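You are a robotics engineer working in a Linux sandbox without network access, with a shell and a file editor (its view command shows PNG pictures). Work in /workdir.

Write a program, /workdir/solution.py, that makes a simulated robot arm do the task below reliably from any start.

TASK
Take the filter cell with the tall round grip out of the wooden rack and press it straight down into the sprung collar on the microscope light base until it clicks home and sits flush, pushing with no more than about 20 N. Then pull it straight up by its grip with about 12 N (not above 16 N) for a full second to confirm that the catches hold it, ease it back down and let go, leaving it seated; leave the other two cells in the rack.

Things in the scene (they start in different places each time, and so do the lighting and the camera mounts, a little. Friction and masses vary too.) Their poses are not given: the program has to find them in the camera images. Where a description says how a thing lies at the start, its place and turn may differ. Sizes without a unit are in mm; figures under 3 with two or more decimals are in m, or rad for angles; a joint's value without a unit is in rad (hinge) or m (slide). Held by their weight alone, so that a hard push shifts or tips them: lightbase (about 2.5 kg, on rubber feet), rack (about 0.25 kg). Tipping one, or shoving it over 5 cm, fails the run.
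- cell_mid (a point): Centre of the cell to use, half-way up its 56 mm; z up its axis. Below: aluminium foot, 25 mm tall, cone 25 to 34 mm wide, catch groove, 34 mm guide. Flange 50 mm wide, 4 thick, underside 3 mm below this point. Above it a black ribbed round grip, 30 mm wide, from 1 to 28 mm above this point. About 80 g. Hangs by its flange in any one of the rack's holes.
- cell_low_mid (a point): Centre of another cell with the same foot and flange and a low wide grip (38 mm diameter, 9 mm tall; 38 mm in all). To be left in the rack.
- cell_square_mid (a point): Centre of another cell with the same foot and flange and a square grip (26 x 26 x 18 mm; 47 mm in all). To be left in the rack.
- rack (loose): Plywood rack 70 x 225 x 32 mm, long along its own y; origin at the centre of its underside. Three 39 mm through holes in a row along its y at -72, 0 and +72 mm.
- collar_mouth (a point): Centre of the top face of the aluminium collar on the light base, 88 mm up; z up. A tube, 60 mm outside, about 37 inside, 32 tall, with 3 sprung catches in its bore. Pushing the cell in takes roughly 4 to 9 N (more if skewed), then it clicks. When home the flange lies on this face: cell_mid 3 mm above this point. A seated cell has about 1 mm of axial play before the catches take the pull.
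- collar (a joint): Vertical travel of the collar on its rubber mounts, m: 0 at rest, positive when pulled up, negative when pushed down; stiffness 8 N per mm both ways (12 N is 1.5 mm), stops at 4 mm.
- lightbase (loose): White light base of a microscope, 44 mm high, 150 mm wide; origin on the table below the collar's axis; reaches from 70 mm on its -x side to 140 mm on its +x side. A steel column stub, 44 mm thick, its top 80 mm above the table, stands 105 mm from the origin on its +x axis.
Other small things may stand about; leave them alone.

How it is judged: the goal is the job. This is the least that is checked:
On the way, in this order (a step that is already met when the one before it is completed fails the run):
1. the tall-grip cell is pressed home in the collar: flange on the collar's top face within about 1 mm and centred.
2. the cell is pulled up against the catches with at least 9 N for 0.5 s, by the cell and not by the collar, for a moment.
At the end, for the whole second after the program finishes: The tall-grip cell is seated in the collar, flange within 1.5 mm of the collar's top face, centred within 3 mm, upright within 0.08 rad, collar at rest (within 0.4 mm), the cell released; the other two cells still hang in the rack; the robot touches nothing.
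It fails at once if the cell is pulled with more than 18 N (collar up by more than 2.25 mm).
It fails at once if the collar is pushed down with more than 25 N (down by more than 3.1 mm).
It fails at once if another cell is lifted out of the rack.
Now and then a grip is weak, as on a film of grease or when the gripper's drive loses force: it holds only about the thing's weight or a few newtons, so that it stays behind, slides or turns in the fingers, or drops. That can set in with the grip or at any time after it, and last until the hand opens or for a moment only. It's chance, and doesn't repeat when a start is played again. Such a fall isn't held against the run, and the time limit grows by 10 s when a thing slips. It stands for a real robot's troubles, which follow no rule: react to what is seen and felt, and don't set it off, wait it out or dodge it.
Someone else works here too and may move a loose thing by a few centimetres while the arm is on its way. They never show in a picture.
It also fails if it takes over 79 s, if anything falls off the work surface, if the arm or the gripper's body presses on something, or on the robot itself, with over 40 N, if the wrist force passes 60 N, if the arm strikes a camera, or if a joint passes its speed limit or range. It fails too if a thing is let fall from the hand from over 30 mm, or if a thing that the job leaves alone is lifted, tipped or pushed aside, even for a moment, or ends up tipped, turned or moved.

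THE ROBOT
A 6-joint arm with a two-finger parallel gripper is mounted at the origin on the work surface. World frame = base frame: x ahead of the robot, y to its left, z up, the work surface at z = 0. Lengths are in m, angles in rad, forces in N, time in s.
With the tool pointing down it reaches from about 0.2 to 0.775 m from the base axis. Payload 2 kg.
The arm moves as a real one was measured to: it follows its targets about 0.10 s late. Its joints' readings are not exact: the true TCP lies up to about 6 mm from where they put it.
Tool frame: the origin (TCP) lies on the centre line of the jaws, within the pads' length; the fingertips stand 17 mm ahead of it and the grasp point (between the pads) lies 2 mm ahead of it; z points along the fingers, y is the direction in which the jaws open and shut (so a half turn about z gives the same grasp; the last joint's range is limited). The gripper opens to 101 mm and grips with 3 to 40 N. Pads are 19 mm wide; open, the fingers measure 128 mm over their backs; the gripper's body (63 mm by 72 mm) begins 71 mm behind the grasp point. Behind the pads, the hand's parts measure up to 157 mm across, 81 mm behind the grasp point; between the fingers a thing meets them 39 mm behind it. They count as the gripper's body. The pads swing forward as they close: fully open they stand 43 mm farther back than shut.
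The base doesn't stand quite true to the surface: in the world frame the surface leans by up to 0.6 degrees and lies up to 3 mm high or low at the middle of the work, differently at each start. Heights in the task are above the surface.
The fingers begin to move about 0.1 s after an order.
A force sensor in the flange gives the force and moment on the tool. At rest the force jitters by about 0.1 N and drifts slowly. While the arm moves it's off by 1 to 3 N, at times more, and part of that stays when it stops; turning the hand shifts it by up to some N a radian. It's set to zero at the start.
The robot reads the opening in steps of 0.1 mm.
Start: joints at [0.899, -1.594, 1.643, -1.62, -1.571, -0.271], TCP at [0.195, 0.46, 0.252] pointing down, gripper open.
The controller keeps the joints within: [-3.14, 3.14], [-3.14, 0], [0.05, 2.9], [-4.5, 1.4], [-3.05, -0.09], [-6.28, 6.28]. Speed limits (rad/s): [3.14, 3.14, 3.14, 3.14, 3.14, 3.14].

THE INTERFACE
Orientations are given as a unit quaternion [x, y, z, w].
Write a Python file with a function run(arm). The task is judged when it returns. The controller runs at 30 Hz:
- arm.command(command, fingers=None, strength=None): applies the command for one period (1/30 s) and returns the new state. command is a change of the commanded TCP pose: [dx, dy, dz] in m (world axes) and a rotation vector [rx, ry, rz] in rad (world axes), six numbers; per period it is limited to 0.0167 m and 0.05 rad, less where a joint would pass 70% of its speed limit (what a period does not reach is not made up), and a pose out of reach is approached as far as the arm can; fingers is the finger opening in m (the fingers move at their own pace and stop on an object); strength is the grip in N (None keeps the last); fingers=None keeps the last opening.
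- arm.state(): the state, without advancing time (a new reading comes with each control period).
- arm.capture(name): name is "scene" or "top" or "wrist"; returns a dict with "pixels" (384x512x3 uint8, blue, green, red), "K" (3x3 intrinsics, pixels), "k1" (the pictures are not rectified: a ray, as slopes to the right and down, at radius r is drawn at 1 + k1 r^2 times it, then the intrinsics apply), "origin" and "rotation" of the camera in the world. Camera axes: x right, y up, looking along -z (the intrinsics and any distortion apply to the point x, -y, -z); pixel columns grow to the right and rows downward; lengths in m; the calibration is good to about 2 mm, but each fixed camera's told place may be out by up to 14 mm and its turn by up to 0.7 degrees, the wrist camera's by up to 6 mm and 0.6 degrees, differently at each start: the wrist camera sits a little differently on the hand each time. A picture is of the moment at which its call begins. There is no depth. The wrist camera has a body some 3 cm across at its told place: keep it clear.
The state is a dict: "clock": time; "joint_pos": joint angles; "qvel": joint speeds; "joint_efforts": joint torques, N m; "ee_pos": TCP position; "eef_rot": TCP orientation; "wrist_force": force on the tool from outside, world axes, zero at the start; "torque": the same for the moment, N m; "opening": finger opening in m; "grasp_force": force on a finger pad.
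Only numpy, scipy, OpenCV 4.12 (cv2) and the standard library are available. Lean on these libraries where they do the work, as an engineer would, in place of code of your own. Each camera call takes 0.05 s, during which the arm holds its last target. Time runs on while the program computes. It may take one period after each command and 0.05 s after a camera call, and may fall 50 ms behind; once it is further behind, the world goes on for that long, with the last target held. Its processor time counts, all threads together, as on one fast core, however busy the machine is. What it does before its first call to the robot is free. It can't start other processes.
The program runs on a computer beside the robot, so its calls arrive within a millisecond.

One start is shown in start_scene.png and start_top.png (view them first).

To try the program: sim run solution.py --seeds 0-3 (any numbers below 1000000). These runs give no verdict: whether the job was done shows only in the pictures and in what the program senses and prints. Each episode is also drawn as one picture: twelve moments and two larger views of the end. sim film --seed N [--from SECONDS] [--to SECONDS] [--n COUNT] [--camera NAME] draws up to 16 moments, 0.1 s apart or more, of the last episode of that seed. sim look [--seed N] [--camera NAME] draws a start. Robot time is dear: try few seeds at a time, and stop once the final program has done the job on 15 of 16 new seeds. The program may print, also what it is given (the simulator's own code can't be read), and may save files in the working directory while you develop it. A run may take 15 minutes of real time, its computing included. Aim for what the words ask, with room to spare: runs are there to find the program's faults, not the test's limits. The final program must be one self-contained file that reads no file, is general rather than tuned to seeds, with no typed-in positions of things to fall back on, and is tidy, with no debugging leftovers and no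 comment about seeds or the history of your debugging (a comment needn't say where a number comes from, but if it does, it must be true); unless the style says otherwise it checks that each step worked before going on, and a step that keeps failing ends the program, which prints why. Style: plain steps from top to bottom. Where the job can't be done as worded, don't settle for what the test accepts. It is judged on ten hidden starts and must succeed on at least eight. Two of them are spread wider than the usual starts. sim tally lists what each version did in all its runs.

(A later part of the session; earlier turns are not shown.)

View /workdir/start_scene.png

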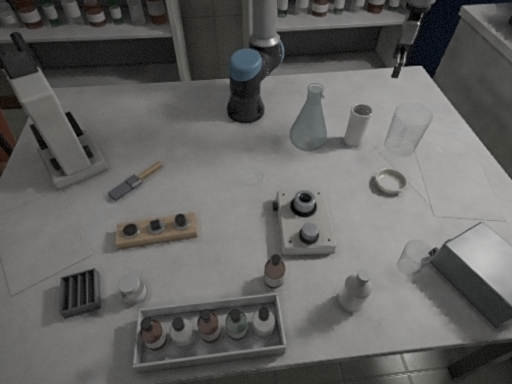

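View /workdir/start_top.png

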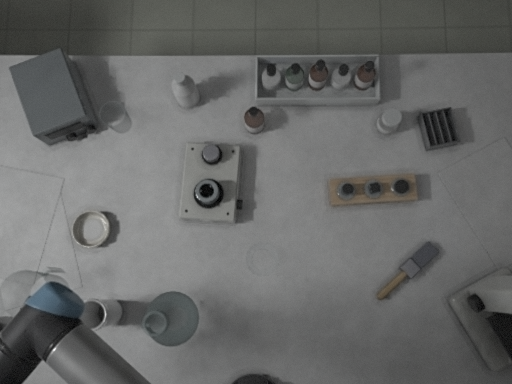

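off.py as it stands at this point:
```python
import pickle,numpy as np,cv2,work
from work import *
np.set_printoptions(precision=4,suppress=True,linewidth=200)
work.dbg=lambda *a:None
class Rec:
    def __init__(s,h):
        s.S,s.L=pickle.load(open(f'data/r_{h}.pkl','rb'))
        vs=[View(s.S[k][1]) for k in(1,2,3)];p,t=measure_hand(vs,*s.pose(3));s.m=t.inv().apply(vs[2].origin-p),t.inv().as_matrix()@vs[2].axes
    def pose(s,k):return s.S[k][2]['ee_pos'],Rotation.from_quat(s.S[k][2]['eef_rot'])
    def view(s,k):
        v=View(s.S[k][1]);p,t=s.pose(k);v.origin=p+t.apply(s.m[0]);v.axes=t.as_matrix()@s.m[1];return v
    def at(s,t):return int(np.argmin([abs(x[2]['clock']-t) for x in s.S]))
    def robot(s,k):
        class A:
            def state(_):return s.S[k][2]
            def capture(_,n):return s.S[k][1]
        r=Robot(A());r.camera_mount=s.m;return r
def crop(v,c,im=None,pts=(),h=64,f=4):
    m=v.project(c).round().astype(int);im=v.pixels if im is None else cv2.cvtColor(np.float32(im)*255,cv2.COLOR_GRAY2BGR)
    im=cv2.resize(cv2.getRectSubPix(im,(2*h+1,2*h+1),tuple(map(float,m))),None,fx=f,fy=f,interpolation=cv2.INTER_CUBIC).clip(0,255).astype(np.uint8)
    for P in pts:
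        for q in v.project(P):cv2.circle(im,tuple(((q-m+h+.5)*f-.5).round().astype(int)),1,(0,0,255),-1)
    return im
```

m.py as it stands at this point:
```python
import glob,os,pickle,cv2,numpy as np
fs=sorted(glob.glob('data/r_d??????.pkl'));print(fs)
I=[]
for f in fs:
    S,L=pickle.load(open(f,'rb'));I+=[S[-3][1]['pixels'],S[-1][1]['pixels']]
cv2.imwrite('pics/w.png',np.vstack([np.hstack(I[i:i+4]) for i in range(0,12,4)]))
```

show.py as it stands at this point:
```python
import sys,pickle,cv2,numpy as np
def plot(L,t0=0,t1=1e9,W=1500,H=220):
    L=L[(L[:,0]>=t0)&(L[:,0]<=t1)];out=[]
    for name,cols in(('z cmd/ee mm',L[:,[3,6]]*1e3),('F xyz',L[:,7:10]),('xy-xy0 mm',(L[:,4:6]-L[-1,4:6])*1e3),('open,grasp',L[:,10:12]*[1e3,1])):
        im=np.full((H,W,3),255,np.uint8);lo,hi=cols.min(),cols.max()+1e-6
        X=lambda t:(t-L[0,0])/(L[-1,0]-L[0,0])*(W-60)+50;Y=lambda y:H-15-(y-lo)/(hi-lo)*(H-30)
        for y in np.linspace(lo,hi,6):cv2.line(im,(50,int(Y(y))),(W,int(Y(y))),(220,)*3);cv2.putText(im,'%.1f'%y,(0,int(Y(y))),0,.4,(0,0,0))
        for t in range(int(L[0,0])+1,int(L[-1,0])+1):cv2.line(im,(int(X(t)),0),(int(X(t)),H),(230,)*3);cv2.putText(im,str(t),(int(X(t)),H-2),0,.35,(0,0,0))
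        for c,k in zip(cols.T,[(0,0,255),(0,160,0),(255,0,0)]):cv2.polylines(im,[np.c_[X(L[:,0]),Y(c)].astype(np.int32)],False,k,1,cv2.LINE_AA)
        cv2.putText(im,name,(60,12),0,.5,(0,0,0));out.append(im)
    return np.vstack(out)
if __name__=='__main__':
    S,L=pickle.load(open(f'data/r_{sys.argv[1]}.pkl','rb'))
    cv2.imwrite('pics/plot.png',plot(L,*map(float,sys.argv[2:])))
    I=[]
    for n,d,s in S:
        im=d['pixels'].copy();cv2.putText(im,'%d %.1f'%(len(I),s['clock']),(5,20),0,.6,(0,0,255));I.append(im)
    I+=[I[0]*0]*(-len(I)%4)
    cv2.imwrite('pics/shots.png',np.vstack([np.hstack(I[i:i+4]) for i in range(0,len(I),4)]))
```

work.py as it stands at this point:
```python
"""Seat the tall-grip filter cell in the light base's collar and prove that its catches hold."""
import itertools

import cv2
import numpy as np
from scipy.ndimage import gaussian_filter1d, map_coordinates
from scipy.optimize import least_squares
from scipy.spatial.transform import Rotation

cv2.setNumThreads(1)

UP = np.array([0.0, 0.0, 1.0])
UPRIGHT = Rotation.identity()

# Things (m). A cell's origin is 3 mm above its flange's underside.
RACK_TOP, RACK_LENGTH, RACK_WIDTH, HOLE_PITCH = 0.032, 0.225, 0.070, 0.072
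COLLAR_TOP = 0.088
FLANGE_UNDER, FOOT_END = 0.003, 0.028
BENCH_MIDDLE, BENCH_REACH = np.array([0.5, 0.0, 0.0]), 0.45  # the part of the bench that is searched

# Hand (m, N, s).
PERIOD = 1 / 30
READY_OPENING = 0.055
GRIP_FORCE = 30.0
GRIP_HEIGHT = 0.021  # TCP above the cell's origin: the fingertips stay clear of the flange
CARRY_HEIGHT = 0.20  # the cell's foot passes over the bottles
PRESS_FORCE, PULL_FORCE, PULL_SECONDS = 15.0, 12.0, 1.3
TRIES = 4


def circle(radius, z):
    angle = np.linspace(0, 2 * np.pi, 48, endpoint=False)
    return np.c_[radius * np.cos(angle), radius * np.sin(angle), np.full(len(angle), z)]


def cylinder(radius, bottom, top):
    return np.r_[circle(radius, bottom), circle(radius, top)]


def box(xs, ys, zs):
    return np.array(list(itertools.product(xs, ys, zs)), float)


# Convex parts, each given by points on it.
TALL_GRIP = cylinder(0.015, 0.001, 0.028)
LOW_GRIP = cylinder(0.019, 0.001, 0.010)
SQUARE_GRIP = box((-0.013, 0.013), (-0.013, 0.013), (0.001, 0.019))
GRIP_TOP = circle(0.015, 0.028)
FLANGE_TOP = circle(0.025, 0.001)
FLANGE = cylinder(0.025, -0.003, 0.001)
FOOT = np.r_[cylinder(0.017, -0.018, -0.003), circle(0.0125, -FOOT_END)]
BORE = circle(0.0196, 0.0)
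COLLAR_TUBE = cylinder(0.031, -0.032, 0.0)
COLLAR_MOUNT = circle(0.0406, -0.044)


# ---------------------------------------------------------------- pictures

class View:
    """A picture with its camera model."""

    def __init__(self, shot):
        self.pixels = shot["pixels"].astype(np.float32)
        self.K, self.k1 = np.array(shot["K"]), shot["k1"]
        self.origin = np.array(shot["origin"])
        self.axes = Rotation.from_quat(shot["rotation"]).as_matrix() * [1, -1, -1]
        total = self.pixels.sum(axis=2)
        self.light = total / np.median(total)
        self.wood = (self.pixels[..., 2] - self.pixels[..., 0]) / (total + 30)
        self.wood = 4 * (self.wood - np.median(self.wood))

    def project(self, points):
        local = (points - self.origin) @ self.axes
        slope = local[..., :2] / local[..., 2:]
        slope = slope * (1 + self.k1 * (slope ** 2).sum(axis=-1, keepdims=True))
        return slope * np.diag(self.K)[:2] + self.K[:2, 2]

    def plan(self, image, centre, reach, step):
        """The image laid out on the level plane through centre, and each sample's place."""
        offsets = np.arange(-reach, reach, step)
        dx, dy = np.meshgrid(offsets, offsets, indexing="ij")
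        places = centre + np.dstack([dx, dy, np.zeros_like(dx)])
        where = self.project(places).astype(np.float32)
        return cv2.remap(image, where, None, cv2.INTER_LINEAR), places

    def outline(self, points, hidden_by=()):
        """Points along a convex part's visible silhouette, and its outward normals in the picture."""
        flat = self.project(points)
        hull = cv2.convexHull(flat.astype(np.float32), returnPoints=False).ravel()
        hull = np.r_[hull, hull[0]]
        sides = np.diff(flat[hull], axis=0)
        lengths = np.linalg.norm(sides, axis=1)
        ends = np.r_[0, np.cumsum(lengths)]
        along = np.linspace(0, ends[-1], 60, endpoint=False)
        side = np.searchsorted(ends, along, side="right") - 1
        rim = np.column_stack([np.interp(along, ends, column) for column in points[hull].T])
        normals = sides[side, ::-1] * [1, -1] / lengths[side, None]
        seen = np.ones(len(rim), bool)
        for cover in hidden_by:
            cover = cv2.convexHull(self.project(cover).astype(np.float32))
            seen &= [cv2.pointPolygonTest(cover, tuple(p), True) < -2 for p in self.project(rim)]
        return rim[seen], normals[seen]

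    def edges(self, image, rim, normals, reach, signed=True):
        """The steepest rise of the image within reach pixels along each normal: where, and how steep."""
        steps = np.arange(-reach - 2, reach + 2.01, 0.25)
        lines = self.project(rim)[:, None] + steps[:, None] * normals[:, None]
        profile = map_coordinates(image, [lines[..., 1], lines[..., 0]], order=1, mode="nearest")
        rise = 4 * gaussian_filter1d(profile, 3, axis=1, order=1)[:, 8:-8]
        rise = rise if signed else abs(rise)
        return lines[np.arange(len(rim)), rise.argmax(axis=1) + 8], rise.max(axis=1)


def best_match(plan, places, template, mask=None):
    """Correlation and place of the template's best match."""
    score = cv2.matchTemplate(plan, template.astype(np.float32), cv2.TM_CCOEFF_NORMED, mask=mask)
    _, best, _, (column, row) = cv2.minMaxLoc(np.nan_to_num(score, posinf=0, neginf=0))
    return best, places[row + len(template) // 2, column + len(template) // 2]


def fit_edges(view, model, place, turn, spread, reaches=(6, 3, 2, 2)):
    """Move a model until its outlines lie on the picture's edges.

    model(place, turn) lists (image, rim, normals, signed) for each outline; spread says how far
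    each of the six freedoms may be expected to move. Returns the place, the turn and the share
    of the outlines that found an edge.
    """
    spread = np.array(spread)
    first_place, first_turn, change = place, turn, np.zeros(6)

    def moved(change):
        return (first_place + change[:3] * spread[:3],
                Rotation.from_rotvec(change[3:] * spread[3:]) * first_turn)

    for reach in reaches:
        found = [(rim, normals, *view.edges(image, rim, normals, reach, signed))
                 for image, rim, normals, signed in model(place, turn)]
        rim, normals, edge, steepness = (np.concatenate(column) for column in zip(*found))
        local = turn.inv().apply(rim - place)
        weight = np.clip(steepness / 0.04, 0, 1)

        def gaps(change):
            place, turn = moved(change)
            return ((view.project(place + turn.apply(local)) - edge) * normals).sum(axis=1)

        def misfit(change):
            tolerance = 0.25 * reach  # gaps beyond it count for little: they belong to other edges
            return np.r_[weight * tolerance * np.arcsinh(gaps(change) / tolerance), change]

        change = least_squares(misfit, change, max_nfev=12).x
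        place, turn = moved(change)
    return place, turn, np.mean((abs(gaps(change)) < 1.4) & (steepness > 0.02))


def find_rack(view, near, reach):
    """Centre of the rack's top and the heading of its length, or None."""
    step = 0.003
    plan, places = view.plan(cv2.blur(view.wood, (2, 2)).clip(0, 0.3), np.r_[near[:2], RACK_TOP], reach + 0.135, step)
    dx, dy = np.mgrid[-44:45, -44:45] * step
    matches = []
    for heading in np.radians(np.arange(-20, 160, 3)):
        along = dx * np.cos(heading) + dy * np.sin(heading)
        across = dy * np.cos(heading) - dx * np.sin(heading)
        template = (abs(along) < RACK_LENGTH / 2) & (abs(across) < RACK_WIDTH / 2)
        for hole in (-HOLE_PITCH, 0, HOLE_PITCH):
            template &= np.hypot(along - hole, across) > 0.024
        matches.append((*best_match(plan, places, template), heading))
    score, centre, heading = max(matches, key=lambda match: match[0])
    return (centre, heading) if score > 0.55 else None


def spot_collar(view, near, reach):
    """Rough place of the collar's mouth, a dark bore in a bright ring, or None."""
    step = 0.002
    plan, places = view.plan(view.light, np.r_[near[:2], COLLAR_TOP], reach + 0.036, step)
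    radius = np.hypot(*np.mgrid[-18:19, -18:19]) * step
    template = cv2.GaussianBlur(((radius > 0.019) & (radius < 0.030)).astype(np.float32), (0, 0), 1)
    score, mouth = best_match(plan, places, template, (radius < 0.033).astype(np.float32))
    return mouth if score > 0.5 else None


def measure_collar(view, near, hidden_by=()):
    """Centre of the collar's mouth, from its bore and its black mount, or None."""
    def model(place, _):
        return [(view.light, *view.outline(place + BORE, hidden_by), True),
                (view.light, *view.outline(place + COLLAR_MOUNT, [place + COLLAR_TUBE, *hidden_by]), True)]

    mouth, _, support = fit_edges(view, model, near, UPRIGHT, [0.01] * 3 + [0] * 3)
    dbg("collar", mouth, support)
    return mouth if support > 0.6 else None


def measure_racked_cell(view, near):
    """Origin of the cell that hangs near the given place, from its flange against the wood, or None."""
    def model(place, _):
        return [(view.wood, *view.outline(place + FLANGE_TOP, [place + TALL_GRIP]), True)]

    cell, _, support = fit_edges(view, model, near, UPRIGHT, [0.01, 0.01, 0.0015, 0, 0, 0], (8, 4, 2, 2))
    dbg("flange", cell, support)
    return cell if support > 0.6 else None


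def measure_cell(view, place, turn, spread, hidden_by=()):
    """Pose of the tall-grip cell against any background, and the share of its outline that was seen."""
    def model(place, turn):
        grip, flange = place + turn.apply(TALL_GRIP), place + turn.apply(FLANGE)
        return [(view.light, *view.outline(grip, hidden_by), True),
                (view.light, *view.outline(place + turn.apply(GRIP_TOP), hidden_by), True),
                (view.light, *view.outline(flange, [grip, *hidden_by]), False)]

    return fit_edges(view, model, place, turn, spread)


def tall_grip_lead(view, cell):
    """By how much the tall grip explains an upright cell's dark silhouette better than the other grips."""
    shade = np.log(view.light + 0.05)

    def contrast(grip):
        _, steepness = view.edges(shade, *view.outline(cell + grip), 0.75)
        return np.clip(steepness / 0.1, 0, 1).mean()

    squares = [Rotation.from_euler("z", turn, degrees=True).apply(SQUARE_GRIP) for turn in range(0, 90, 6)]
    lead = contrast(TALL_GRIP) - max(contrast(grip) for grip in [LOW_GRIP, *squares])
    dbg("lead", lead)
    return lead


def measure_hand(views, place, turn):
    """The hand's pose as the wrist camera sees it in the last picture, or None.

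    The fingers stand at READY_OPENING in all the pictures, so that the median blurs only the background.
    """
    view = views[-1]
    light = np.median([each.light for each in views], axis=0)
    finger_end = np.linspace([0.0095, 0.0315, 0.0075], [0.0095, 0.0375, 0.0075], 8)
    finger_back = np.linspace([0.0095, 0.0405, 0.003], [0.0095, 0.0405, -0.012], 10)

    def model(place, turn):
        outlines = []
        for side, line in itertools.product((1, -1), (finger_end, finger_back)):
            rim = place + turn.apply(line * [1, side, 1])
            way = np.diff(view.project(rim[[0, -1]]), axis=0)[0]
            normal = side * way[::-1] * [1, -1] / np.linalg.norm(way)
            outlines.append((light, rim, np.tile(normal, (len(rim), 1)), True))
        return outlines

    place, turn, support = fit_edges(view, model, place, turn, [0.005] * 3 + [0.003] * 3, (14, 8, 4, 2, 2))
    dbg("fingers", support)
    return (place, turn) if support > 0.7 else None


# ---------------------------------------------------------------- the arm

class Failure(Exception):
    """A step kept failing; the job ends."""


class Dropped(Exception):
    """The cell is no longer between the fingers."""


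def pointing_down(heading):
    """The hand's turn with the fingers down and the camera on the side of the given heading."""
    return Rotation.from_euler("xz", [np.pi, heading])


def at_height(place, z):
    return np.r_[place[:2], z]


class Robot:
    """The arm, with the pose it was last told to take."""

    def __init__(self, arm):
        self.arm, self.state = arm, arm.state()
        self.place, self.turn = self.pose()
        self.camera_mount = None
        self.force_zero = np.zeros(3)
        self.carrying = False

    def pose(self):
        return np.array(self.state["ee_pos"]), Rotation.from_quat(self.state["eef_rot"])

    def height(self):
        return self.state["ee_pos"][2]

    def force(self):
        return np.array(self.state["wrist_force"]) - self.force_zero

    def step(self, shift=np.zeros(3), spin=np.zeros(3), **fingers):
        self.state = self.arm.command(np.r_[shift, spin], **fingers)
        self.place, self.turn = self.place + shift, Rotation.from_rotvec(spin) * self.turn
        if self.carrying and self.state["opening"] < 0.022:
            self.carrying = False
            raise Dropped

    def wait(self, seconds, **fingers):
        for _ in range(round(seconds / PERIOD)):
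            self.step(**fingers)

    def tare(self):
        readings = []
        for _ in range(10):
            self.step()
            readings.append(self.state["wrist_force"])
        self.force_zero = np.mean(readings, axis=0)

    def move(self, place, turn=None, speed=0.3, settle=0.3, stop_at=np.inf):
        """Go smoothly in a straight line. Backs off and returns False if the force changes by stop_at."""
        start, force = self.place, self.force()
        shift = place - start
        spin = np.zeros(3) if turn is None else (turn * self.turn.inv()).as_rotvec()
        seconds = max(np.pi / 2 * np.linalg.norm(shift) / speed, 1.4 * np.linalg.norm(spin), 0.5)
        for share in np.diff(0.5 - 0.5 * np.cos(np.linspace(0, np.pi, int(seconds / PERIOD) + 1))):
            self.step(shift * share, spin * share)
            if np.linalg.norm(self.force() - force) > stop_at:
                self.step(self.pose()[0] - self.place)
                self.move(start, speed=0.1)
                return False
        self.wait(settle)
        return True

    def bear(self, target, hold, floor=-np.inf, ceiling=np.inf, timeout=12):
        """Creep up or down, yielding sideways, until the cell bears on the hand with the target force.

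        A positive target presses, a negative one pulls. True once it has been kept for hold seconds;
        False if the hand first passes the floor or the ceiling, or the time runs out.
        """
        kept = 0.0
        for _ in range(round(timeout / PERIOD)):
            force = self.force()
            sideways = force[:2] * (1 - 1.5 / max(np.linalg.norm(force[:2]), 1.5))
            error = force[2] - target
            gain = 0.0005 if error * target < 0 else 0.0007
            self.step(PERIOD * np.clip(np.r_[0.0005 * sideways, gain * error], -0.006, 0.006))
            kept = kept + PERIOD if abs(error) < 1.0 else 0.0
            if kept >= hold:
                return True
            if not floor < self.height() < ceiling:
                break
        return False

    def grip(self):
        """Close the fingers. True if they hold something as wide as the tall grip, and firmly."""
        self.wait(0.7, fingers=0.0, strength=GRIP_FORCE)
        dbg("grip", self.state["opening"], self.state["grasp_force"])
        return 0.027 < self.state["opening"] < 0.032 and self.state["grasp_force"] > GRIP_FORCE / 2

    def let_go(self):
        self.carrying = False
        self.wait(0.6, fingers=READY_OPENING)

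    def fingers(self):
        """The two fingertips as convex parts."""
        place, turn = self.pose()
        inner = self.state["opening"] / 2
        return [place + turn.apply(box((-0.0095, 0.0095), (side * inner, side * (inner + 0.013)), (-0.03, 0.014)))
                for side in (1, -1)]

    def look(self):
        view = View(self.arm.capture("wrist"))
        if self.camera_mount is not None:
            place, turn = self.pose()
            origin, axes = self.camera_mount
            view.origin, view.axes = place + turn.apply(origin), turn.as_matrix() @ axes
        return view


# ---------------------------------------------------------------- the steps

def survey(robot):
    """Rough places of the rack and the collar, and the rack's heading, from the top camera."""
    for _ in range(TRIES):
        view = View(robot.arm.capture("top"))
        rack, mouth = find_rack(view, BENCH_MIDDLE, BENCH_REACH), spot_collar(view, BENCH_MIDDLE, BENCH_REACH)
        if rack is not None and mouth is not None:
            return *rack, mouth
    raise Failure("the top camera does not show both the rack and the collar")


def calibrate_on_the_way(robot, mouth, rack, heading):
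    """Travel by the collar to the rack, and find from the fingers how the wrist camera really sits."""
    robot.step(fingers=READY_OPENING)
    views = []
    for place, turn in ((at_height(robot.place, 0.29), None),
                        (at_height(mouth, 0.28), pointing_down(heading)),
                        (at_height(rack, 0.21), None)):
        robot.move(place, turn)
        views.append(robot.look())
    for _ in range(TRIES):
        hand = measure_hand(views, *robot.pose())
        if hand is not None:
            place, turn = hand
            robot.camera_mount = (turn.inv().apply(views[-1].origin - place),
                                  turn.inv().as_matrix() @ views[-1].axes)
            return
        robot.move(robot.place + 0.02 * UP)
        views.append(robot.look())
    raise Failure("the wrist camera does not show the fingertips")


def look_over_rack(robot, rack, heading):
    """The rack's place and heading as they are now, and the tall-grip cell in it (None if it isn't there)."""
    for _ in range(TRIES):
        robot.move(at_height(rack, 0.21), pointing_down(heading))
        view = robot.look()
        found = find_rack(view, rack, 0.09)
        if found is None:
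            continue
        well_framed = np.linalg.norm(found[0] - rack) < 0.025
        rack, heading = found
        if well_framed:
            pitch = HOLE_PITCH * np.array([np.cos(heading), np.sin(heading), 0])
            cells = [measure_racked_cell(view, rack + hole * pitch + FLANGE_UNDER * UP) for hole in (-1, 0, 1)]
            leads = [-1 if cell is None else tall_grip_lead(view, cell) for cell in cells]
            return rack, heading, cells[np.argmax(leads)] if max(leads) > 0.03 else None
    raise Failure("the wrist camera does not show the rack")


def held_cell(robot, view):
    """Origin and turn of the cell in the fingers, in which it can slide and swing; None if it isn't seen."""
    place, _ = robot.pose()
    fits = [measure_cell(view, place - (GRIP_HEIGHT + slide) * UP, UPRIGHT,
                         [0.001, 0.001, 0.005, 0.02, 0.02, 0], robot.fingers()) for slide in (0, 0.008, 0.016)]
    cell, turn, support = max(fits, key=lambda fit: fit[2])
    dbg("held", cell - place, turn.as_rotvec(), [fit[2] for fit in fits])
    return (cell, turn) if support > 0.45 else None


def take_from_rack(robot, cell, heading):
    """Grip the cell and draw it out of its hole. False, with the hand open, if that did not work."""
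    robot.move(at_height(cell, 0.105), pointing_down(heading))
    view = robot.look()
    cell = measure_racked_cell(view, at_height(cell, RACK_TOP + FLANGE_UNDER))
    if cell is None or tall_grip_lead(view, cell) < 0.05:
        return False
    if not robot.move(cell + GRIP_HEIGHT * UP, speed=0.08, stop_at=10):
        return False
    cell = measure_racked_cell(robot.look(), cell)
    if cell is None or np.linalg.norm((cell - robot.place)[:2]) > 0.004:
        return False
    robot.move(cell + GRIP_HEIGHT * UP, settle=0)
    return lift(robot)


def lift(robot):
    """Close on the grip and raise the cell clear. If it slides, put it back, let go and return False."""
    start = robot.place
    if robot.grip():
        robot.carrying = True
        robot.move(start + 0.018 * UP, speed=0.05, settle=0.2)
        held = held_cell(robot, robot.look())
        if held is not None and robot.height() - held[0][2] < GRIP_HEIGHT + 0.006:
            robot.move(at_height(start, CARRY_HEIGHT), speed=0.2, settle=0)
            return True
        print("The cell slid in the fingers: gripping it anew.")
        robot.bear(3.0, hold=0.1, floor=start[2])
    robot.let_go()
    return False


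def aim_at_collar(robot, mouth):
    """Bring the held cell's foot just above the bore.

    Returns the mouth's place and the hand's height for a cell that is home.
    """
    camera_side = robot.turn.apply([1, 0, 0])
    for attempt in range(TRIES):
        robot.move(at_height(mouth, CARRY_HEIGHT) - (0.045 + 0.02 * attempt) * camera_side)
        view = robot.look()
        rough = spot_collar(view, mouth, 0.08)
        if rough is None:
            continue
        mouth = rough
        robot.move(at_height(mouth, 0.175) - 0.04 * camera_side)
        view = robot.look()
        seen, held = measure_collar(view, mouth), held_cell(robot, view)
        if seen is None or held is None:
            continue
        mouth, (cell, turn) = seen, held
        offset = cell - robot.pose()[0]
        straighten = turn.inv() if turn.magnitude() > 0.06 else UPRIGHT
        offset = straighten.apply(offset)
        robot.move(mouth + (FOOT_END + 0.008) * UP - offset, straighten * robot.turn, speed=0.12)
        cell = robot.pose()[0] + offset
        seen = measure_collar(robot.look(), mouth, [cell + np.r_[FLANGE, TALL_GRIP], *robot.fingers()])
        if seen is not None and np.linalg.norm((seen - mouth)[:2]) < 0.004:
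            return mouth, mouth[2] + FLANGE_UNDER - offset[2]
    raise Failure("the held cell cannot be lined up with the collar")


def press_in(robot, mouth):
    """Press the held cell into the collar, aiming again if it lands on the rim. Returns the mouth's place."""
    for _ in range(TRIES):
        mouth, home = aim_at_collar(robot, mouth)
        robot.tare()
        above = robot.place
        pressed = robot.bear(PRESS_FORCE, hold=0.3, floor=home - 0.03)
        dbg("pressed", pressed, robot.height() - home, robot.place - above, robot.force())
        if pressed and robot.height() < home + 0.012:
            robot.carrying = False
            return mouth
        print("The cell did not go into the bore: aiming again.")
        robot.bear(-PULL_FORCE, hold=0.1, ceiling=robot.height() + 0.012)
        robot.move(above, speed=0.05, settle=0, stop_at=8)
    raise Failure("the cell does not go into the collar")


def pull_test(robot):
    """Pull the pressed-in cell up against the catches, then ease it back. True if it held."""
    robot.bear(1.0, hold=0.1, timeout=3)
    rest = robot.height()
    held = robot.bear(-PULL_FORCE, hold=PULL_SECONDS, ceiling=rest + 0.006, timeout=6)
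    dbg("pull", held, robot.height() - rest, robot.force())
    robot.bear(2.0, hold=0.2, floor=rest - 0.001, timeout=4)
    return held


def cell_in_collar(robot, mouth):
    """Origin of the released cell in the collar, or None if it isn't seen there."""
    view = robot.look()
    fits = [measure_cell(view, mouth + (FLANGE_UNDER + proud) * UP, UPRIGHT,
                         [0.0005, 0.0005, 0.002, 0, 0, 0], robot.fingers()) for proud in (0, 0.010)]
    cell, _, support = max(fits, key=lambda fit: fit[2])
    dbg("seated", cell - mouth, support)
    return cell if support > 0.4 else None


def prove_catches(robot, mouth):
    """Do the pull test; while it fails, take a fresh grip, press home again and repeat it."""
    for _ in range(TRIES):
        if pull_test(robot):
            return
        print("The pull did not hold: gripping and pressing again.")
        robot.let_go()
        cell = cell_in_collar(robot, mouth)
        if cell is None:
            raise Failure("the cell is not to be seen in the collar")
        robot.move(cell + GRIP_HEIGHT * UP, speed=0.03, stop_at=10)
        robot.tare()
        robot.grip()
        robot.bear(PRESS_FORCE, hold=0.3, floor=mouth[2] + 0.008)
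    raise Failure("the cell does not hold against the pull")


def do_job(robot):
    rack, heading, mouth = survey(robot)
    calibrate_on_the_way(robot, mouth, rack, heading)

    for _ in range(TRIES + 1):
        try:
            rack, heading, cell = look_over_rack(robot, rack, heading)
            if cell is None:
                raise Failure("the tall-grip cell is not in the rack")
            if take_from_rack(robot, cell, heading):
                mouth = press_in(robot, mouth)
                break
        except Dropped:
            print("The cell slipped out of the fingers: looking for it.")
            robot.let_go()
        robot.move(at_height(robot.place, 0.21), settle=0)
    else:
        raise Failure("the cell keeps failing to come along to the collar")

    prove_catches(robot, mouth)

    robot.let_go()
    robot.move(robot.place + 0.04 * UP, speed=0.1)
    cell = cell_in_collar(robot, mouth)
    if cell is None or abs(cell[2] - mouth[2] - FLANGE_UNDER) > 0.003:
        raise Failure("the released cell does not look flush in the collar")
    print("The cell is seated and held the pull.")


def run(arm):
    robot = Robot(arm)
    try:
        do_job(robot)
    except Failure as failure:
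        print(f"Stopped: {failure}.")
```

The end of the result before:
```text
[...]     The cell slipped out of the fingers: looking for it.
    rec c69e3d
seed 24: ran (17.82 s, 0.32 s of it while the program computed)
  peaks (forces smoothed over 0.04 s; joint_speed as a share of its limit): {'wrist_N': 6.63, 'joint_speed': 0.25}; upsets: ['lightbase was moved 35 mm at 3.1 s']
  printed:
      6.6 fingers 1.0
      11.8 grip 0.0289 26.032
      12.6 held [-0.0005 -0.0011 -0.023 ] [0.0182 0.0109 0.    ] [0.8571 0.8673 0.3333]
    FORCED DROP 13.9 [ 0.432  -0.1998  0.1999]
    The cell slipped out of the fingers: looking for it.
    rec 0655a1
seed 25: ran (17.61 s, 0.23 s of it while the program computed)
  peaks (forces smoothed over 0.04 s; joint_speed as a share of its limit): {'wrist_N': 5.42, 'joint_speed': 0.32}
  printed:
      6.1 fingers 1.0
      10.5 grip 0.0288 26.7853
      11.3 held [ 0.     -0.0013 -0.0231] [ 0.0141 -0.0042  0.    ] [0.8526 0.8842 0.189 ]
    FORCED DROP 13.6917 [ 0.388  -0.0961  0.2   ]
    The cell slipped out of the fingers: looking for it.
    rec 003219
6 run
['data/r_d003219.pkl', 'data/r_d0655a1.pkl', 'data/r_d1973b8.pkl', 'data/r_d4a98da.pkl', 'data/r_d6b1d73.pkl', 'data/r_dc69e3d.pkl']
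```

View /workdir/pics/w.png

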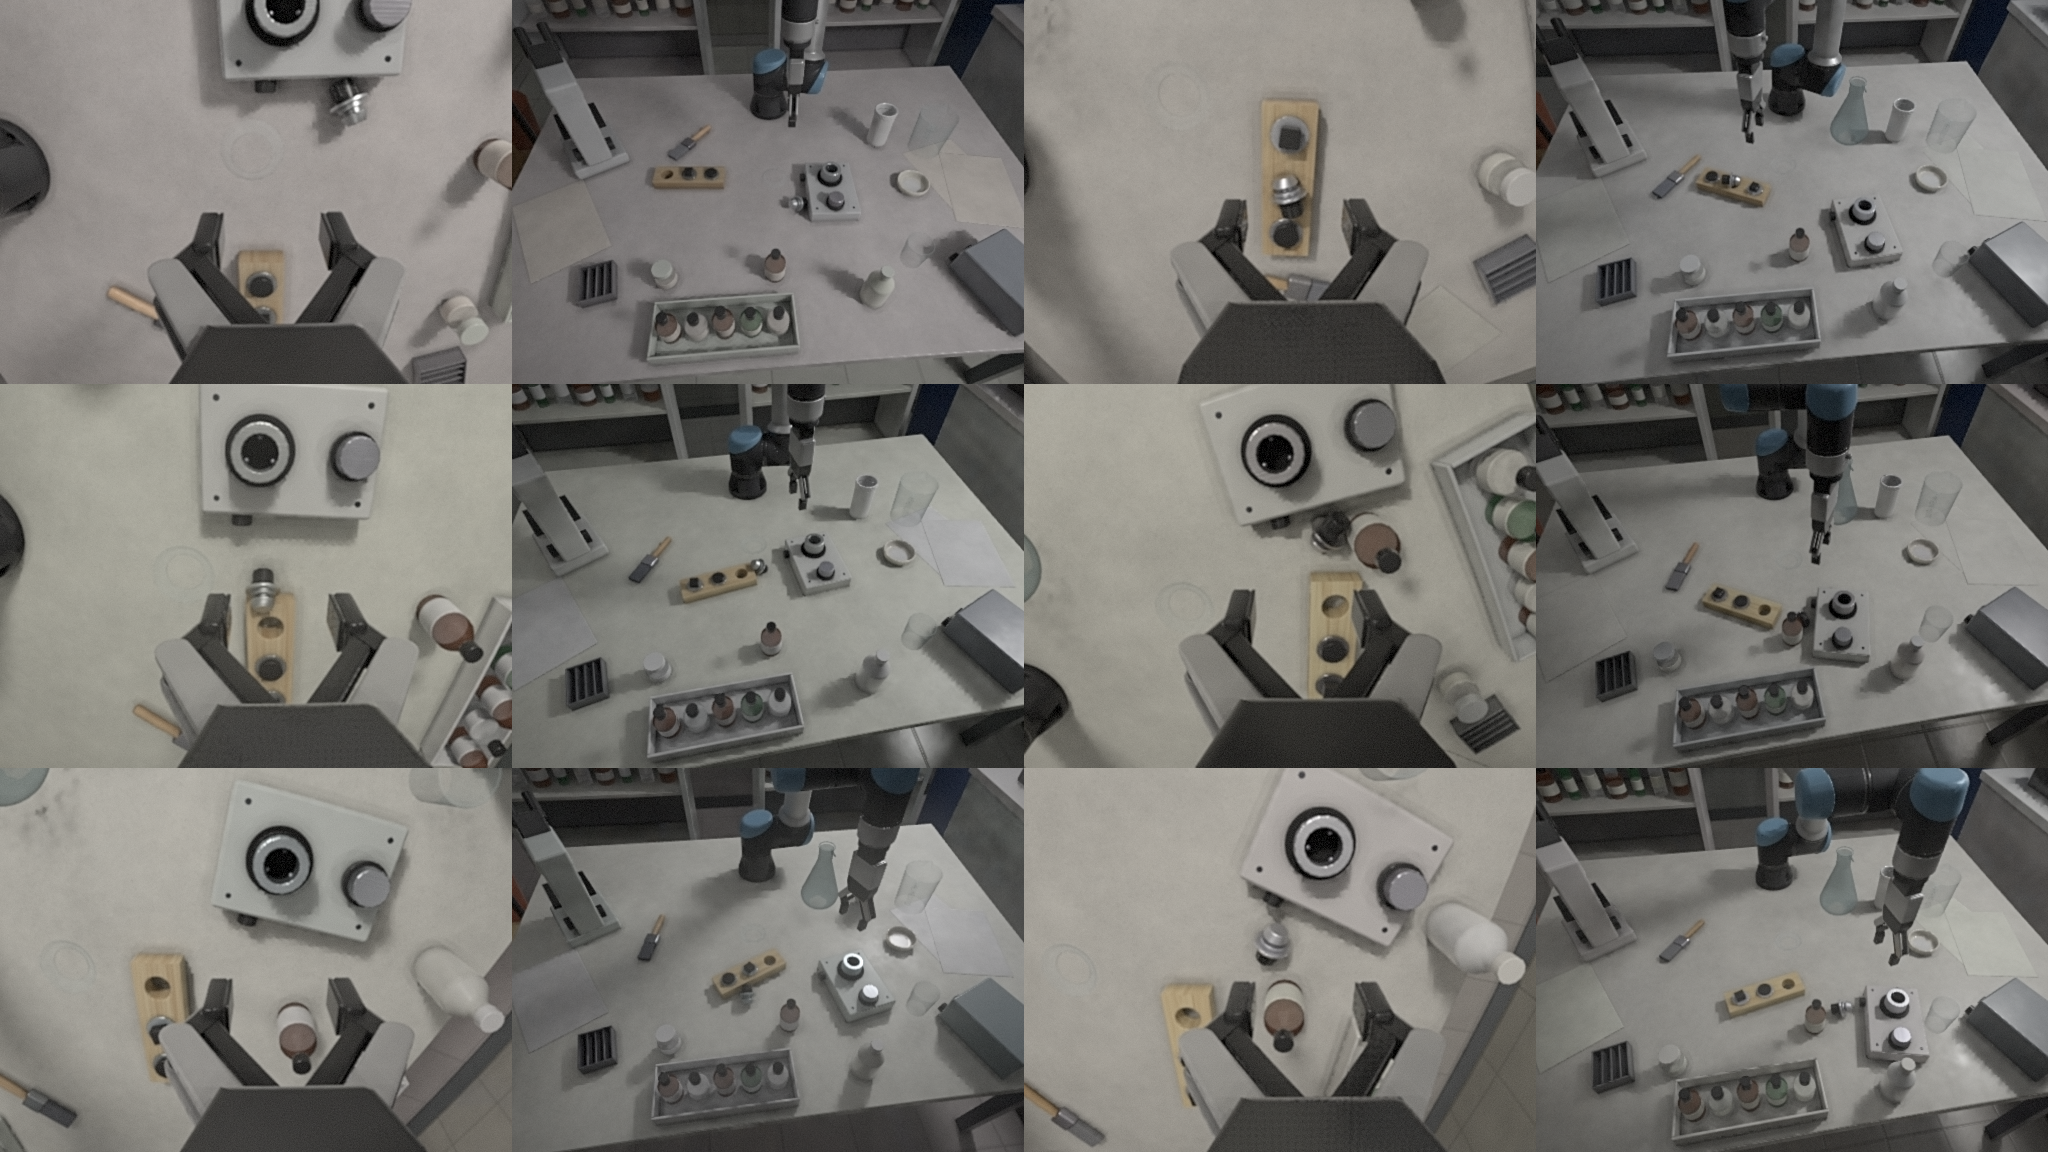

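```bash
cd /workdir; cat > scan.py <<'E'
import glob,pickle,numpy as np
for f in sorted(glob.glob('data/r_*.pkl')):
    S,L=pickle.load(open(f,'rb'));w=(L[:,11]>.05)&(L[:,11]<20)
    if w.sum()>2:print(f,L[w,0].min().round(1),L[w,0].max().round(1),w.sum(),L[w,11].min().round(1))
E
python3 scan.py; sim tally | tail -12
cat > m.py <<'E'
from off import *
I=[]
for h,p in(('003219',(348,102)),('0655a1',(263,193)),('1973b8',(262,208)),('4a98da',(308,148)),('c69e3d',(250,176))):
    S,L=pickle.load(open(f'data/r_d{h}.pkl','rb'));I.append(cv2.resize(cv2.getRectSubPix(S[-3][1]['pixels'],(80,80),p),None,fx=5,fy=5,interpolation=cv2.INTER_CUBIC))
cv2.imwrite('pics/w.png',np.hstack(I))
E
python3 m.py
```

View /workdir/pics/w.png

```text
data/r_1d9ef7.pkl 10.9 11.2 9 2.5
data/r_d1973b8.pkl 9.8 10.0 6 6.1
data/r_f3fc1f.pkl 10.3 29.2 378 0.1
version 1, probe0.py: 16 runs, on seeds 0-15; peak wrist force 0 N, highest fall 0 mm, largest shift of a thing to be left alone 0 mm
version 2, probe1.py: 2 runs, on seeds 0-1; peak wrist force 1 N, highest fall 0 mm, largest shift of a thing to be left alone 0 mm
version 3, probe2.py: 3 runs, on seeds 6-7,13; peak wrist force 2 N, highest fall 0 mm, largest shift of a thing to be left alone 0 mm
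version 4, dev.py: 1 runs, on seeds 0; peak wrist force 15 N, highest fall 0 mm, largest shift of a thing to be left alone 0 mm
version 5, dev.py: 4 runs, on seeds 1-4; peak wrist force 14 N, highest fall 0 mm, largest shift of a thing to be left alone 0 mm
version 6, dev.py: 8 runs, on seeds 5-12; peak wrist force 14 N, highest fall 0 mm, largest shift of a thing to be left alone 0 mm
version 7, dev.py: 6 runs, on seeds 20-25; peak wrist force 7 N, highest fall 118 mm, largest shift of a thing to be left alone 48 mm
The program as it stands hasn't run.
```

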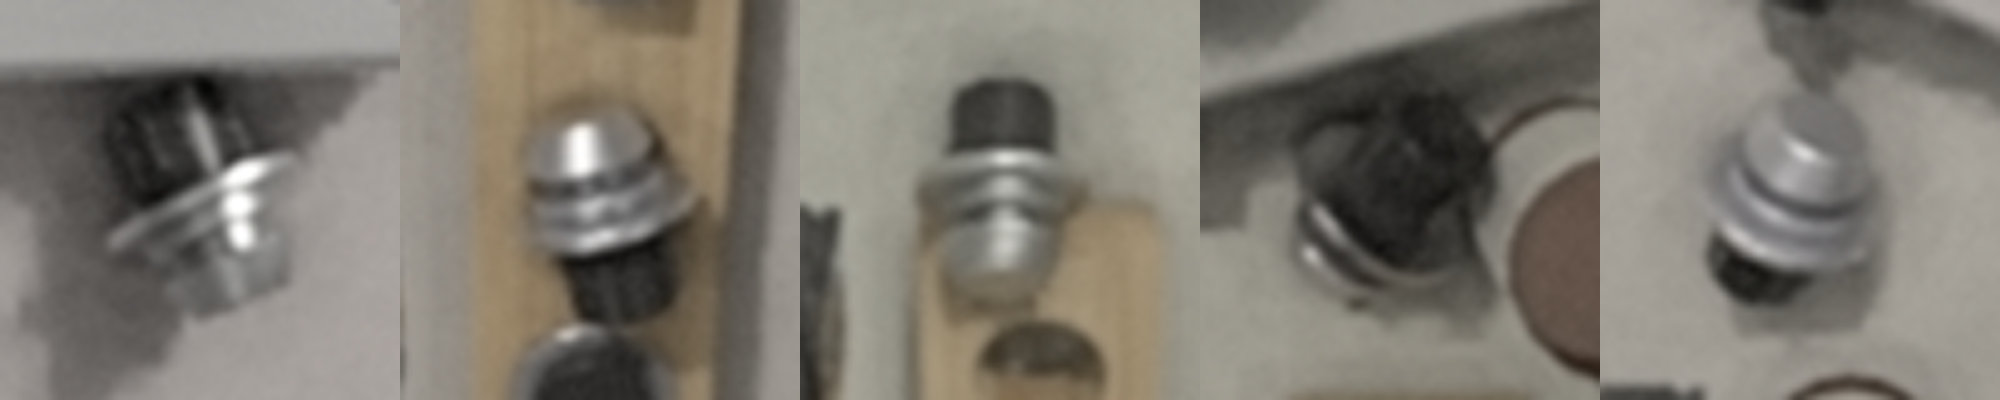

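```bash
cd /workdir; python3 show.py f3fc1f 9
```

View /workdir/pics/plot.png

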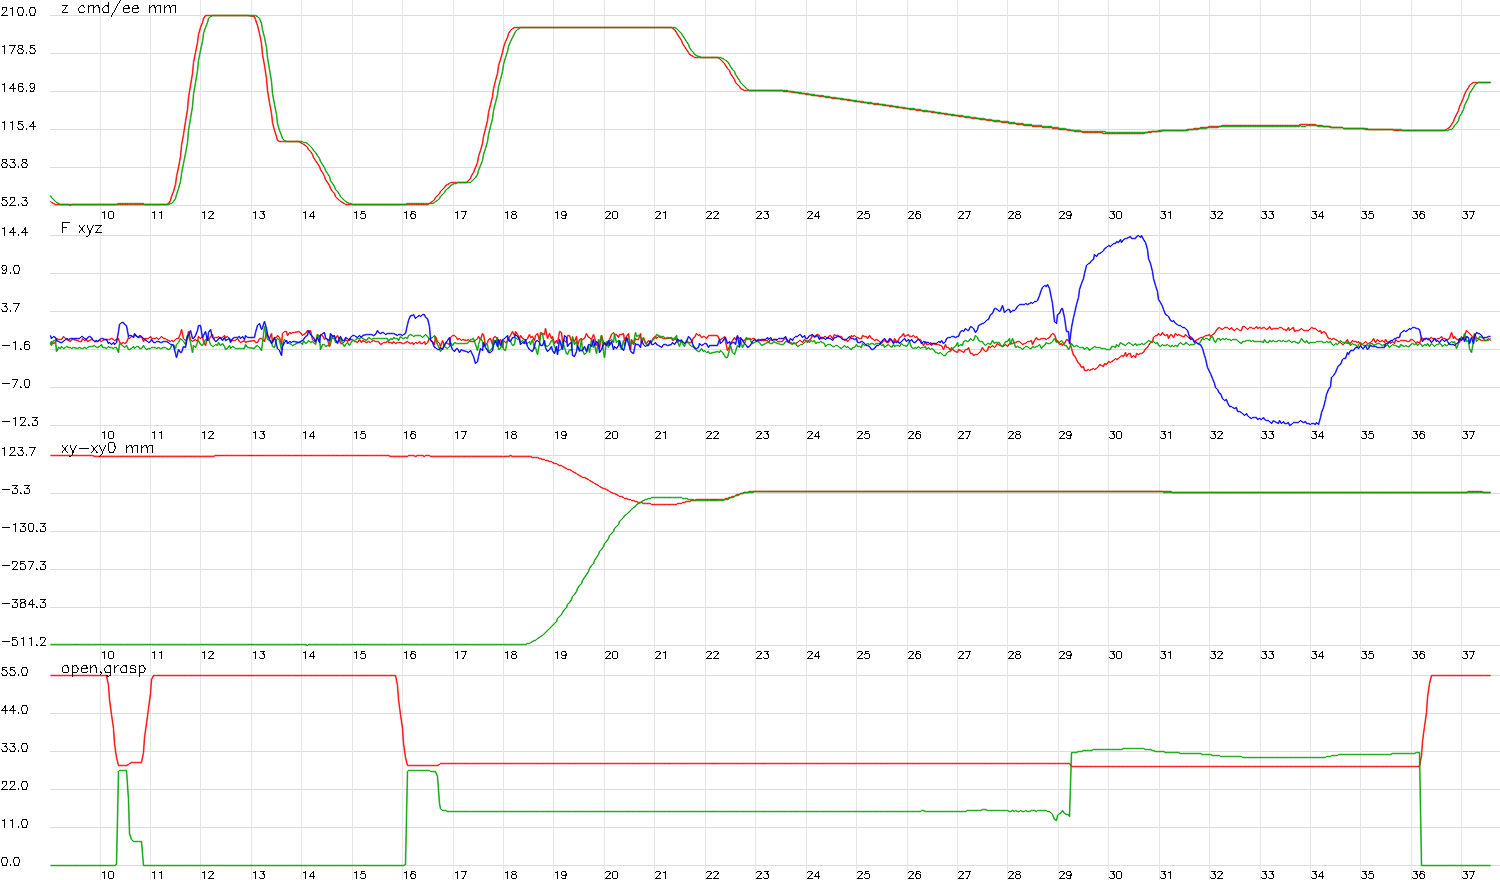

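```bash
cd /workdir; python3 - <<'E'
s=open('work.py').read()
s=s.replace("(14, 8, 4, 2, 2)","(18, 9, 4, 2, 2)")
s=s.replace("import itertools\n","import itertools\nfrom dataclasses import dataclass\n")
s=s.replace('''        self.wait(settle)
        return True
''','''        self.wait(settle)
        if settle >= 0.3 and np.linalg.norm(self.pose()[0] - self.place) > 0.003:
            self.place, self.turn = self.pose()  # out of reach: the controller does not make that up
        return True
''')
a=s.index('    def grip(self):');b=s.index('    def let_go')
s=s[:a]+'''    def grip(self):
        """Close the fingers. True if they hold something as wide as the tall grip."""
        self.wait(0.55, fingers=0.0, strength=GRIP_FORCE)
        dbg("grip", self.state["opening"], self.state["grasp_force"])
        return 0.027 < self.state["opening"] < 0.032

'''+s[b:]
s=s[:s.index('# ---------------------------------------------------------------- the steps')]+'''# ---------------------------------------------------------------- the steps

@dataclass
class Bench:
    """Where the rack's top and the collar's mouth were last seen, and the rack's heading."""
    rack: np.ndarray
    heading: float
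    mouth: np.ndarray


def survey(robot):
    """Find the rack and the collar roughly, with the top camera."""
    for _ in range(TRIES):
        view = View(robot.arm.capture("top"))
        rack = find_rack(view, BENCH_MIDDLE, BENCH_REACH)
        mouth = spot_collar(view, BENCH_MIDDLE, BENCH_REACH)
        if rack is not None and mouth is not None:
            return Bench(*rack, mouth)
    raise Failure("the top camera does not show both the rack and the collar")


def calibrate_on_the_way(robot, bench):
    """Travel by the collar to the rack, and find from the fingers how the wrist camera really sits."""
    robot.step(fingers=READY_OPENING)
    views = []
    for place, turn in ((at_height(robot.place, TRAVEL_HEIGHT), None),
                        (at_height(bench.mouth, TRAVEL_HEIGHT), pointing_down(bench.heading)),
                        (at_height(bench.rack, LOOK_HEIGHT), None)):
        robot.move(place, turn)
        views.append(robot.look())
    for _ in range(TRIES):
        hand = measure_hand(views, *robot.pose())
        if hand is not None:
            place, turn = hand
            robot.camera_mount = (turn.inv().apply(views[-1].origin - place),
                                  turn.inv().as_matrix() @ views[-1].axes)
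            return
        robot.move(robot.place + 0.02 * UP)
        views.append(robot.look())
    raise Failure("the wrist camera does not show the fingertips")


def find_cell_in_rack(robot, bench):
    """Look down on the rack and return the origin of the cell with the tall grip."""
    for attempt in range(TRIES):
        robot.move(at_height(bench.rack, LOOK_HEIGHT + 0.01 * attempt), pointing_down(bench.heading))
        view = robot.look()
        found = find_rack(view, bench.rack, 0.09)
        if found is None:
            continue
        rack, heading = found
        well_framed = np.linalg.norm(rack - bench.rack) < 0.025
        bench.rack, bench.heading = rack, heading + np.pi * round((bench.heading - heading) / np.pi)
        if well_framed:
            pitch = HOLE_PITCH * np.array([np.cos(heading), np.sin(heading), 0])
            cells = [measure_racked_cell(view, rack + hole * pitch + FLANGE_UNDER * UP) for hole in (-1, 0, 1)]
            leads = [-1 if cell is None else tall_grip_lead(view, cell) for cell in cells]
            if max(leads) > 0.05:
                return cells[np.argmax(leads)]
    raise Failure("the tall-grip cell is not to be seen hanging in the rack")


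def reach_for_cell(robot, bench, cell):
    """Lower the open fingers around the grip, looking again on the way. False if it isn't there."""
    robot.move(at_height(cell, HOVER_HEIGHT), pointing_down(bench.heading))
    view = robot.look()
    cell = measure_racked_cell(view, at_height(cell, RACK_TOP + FLANGE_UNDER))
    if cell is None or tall_grip_lead(view, cell) < 0.05:
        return False
    if not robot.move(cell + GRIP_HEIGHT * UP, speed=0.08, stop_at=10):
        return False
    cell = measure_racked_cell(robot.look(), cell)
    if cell is None or np.linalg.norm((cell - robot.place)[:2]) > 0.004:
        return False
    robot.move(cell + GRIP_HEIGHT * UP, settle=0)
    return True


def held_cell(robot, view):
    """Origin and turn of the cell in the fingers, in which it can slide and swing; None if it isn't seen."""
    place, _ = robot.pose()
    fits = [measure_cell(view, place - (GRIP_HEIGHT + slide) * UP, UPRIGHT,
                         [0.001, 0.001, 0.005, 0.02, 0.02, 0], robot.fingers()) for slide in (0, 0.008, 0.016)]
    cell, turn, support = max(fits, key=lambda fit: fit[2])
    dbg("held", cell - place, turn.as_rotvec(), [fit[2] for fit in fits])
    return (cell, turn) if support > 0.55 else None


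def draw_out(robot):
    """Grip the cell and draw it out of its hole. If the grip is not sound, put it back and return False."""
    robot.tare()
    start = robot.place
    if robot.grip():
        robot.carrying = True
        robot.move(start + 0.015 * UP, speed=0.05, settle=0.2)
        held = held_cell(robot, robot.look())
        came_along = held is not None and robot.height() - held[0][2] < GRIP_HEIGHT + 0.006
        if came_along and robot.state["grasp_force"] > GRIP_FORCE / 2:
            robot.move(at_height(start, CARRY_HEIGHT), speed=0.2, settle=0)
            return True
        print("The grip is weak or the cell slid: putting it back.")
        robot.bear(4.0, hold=0.1, floor=start[2])
    robot.let_go()
    return False


def aim_at_collar(robot, bench):
    """Bring the held cell's foot just above the bore. Returns the hand's height for a cell that is home."""
    camera_side = robot.turn.apply([1, 0, 0])
    for attempt in range(TRIES):
        # The held cell hides what lies under it, so the hand stands back to look.
        robot.move(at_height(bench.mouth, CARRY_HEIGHT) - (0.045 + 0.015 * attempt) * camera_side)
        rough = spot_collar(robot.look(), bench.mouth, 0.08)
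        if rough is None:
            continue
        robot.move(at_height(rough, CLOSE_LOOK_HEIGHT) - 0.04 * camera_side)
        view = robot.look()
        mouth, held = measure_collar(view, rough), held_cell(robot, view)
        if mouth is None or held is None:
            continue
        bench.mouth, (cell, turn) = mouth, held
        straighten = turn.inv() if turn.magnitude() > 0.06 else UPRIGHT
        offset = straighten.apply(cell - robot.pose()[0])
        robot.move(mouth + (FOOT_END + 0.008) * UP - offset, straighten * robot.turn, speed=0.12)
        cell = robot.pose()[0] + offset
        again = measure_collar(robot.look(), mouth, [cell + np.r_[FLANGE, TALL_GRIP], *robot.fingers()])
        if again is not None and np.linalg.norm((again - mouth)[:2]) < 0.004:
            return mouth[2] + FLANGE_UNDER - offset[2]
    raise Failure("the held cell cannot be lined up with the collar")


def press_in(robot, bench):
    """Press the held cell into the collar, aiming again if it lands on the rim."""
    for _ in range(TRIES):
        home = aim_at_collar(robot, bench)
        robot.tare()
        above = robot.place
        pressed = robot.bear(PRESS_FORCE, hold=0.3, floor=home - 0.025, timeout=15)
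        dbg("pressed", pressed, robot.height() - home, robot.place - above, robot.force())
        if pressed and robot.height() < home + 0.012:
            return
        if robot.bear(-PULL_FORCE, hold=0.1, ceiling=robot.height() + 0.010):
            return  # the catches have it after all
        print("The cell did not go into the bore: aiming again.")
        robot.move(above, speed=0.05, settle=0)
    raise Failure("the cell does not go into the collar")


def cell_in_collar(robot, bench):
    """Origin of the released cell in the collar, home or standing proud on the catches, or None."""
    view = robot.look()
    fits = [measure_cell(view, bench.mouth + (FLANGE_UNDER + proud) * UP, UPRIGHT,
                         [0.0005, 0.0005, 0.002, 0, 0, 0], robot.fingers()) for proud in (0, 0.007, 0.014)]
    cell, _, support = max(fits, key=lambda fit: fit[2])
    dbg("seated", cell - bench.mouth, [fit[2] for fit in fits])
    return cell if support > 0.55 else None


def press_anew(robot, bench):
    """Take a fresh grip on the cell where it stands in the collar, and press it home. False if it isn't there."""
    cell = cell_in_collar(robot, bench)
    if cell is None or not robot.move(cell + GRIP_HEIGHT * UP, speed=0.05, stop_at=10):
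        return False
    robot.tare()
    return robot.grip() and robot.bear(PRESS_FORCE, hold=0.3, floor=bench.mouth[2] + 0.008)


def fetch_and_press(robot, bench):
    """Take the tall-grip cell from the rack and press it home, starting over after a slip."""
    for _ in range(TRIES):
        try:
            cell = find_cell_in_rack(robot, bench)
            if reach_for_cell(robot, bench, cell) and draw_out(robot):
                press_in(robot, bench)
                robot.carrying = False
                return
        except Dropped:
            print("The cell slipped out of the fingers: looking for it.")
            robot.let_go()
            if np.linalg.norm((robot.place - bench.mouth)[:2]) < 0.03:
                robot.move(bench.mouth + 0.07 * UP, speed=0.1)
                if press_anew(robot, bench):
                    return
                robot.let_go()
        robot.move(at_height(robot.place, LOOK_HEIGHT), settle=0)
    raise Failure("the cell keeps failing to come along to the collar")


def pull_test(robot):
    """Pull the pressed-in cell up against the catches, then ease it back down. True if it held."""
    robot.bear(1.0, hold=0.1, timeout=3)
    rest = robot.height()
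    held = robot.bear(-PULL_FORCE, hold=PULL_SECONDS, ceiling=rest + 0.007, timeout=6)
    dbg("pull", held, robot.height() - rest, robot.force())
    robot.bear(2.5, hold=0.2, floor=rest - 0.001, timeout=4)
    return held


def prove_catches(robot, bench):
    """Do the pull test. If the fingers slip or the cell comes up, grip and press anew and repeat it."""
    for _ in range(TRIES):
        if pull_test(robot):
            return
        print("The pull did not hold: gripping and pressing anew.")
        robot.let_go()
        if not press_anew(robot, bench):
            raise Failure("the cell cannot be gripped and pressed again in the collar")
    raise Failure("the cell does not hold against the pull")


def leave_seated(robot, bench):
    """Let go, draw back and see that the cell stays down in the collar."""
    robot.let_go()
    dbg("free", robot.force())
    robot.move(robot.place + 0.04 * UP, speed=0.1)
    cell = cell_in_collar(robot, bench)
    if cell is None or cell[2] > bench.mouth[2] + FLANGE_UNDER + 0.005:
        raise Failure("the released cell does not look seated in the collar")


def run(arm):
    robot = Robot(arm)
    try:
        bench = survey(robot)
        calibrate_on_the_way(robot, bench)
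        fetch_and_press(robot, bench)
        prove_catches(robot, bench)
        leave_seated(robot, bench)
        print("Done: the cell is seated and held the pull.")
    except Failure as failure:
        print(f"Stopped: {failure}.")
'''
s=s.replace('''CARRY_HEIGHT = 0.20  # the cell's foot passes over the bottles
''','''TRAVEL_HEIGHT = 0.29  # over the glassware near the start
LOOK_HEIGHT = 0.21  # the whole rack is in the wrist camera's view
CARRY_HEIGHT = 0.20  # the cell's foot passes over the bottles
CLOSE_LOOK_HEIGHT = 0.175  # beside the collar, cell in hand
HOVER_HEIGHT = 0.105  # the fingertips are above the grips in the rack
''')
open('work.py','w').write(s)
E
cat > m.py <<'E'
from off import *
import glob
np.set_printoptions(precision=2)
LOG=[];work.dbg=lambda *a:LOG.append(a[-1])
rng=np.random.default_rng(0)
for f in sorted(glob.glob('data/r_*.pkl')):
    h=f[7:-4];r=Rec(h);vs=[View(r.S[k][1]) for k in(1,2,3)];p,t=r.pose(3);p0,t0=measure_hand(vs,p,t);e=[]
    for i in range(12):
        d=rng.normal(size=3);d*=.009/np.linalg.norm(d);o=measure_hand(vs,p0+d,t);e.append(99 if o is None else np.linalg.norm(o[0]-p0)*1e3)
    out=[h,t.inv().apply(p-p0)*1e3,round(max(e),2)]
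    # empty collar as seen with open fingers / full collar at the end
    v=r.view(2);m=spot_collar(v,r.pose(2)[0],.08);m=measure_collar(v,m);LOG.clear();cell_in_collar(r.robot(2),Bench(0,0,m));out+=['empty',np.array(LOG[-1])]
    print(*out)
E
python3 m.py
```

```text
03968c [ 5.26 -2.26  0.98] 99 empty [0.56 0.32 0.28]
1d9ef7 [ 4.57  3.62 -0.23] 0.14 empty [0.46 0.31 0.24]
4d3629 [ 6.    3.39 -3.38] 0.25 empty [0.55 0.54 0.34]
4e34fd [3.53 1.3  0.35] 0.19 empty [0.51 0.49 0.21]
575225 [ 1.98 -2.42  2.77] 0.15 empty [0.44 0.45 0.3 ]
595241 [ 7.15 -2.59 -2.14] 0.33 empty [0.47 0.5  0.33]
985f58 [ 1.68 -0.62 -5.82] 1.42 empty [0.57 0.35 0.26]
9967d6 [-1.08 -1.91 -5.36] 30.11 empty [0.37 0.39 0.31]
9f7c62 [ 1.76 -2.97  0.03] 0.11 empty [0.47 0.46 0.25]
a54867 [-0.11  0.14  2.05] 5.79 empty [0.5  0.51 0.34]
c7a94c [ 1.59 -0.65  1.16] 0.25 empty [0.42 0.43 0.46]
d003219 [ 4.62  3.47 -0.53] 30.01 empty [0.49 0.49 0.4 ]
d0655a1 [-2.24  4.04 -3.98] 99 empty [0.52 0.31 0.34]
d1973b8 [ 1.85 -0.74  1.06] 0.24 empty [0.48 0.38 0.38]
d4a98da [ 0.18 -0.94 -0.48] 0.17 empty [0.53 0.28 0.29]
d6b1d73 [ 4.28 -1.52 -2.74] 0.3 empty [0.48 0.46 0.33]
dc69e3d [ 3.02 -1.32  4.1 ] 0.14 empty [0.37 0.4  0.21]
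efba54 [2.31 1.04 0.45] 0.17 empty [0.49 0.5  0.33]
f3fc1f [ 6.79 -1.62 -1.28] 0.24 empty [0.55 0.53 0.37]
```

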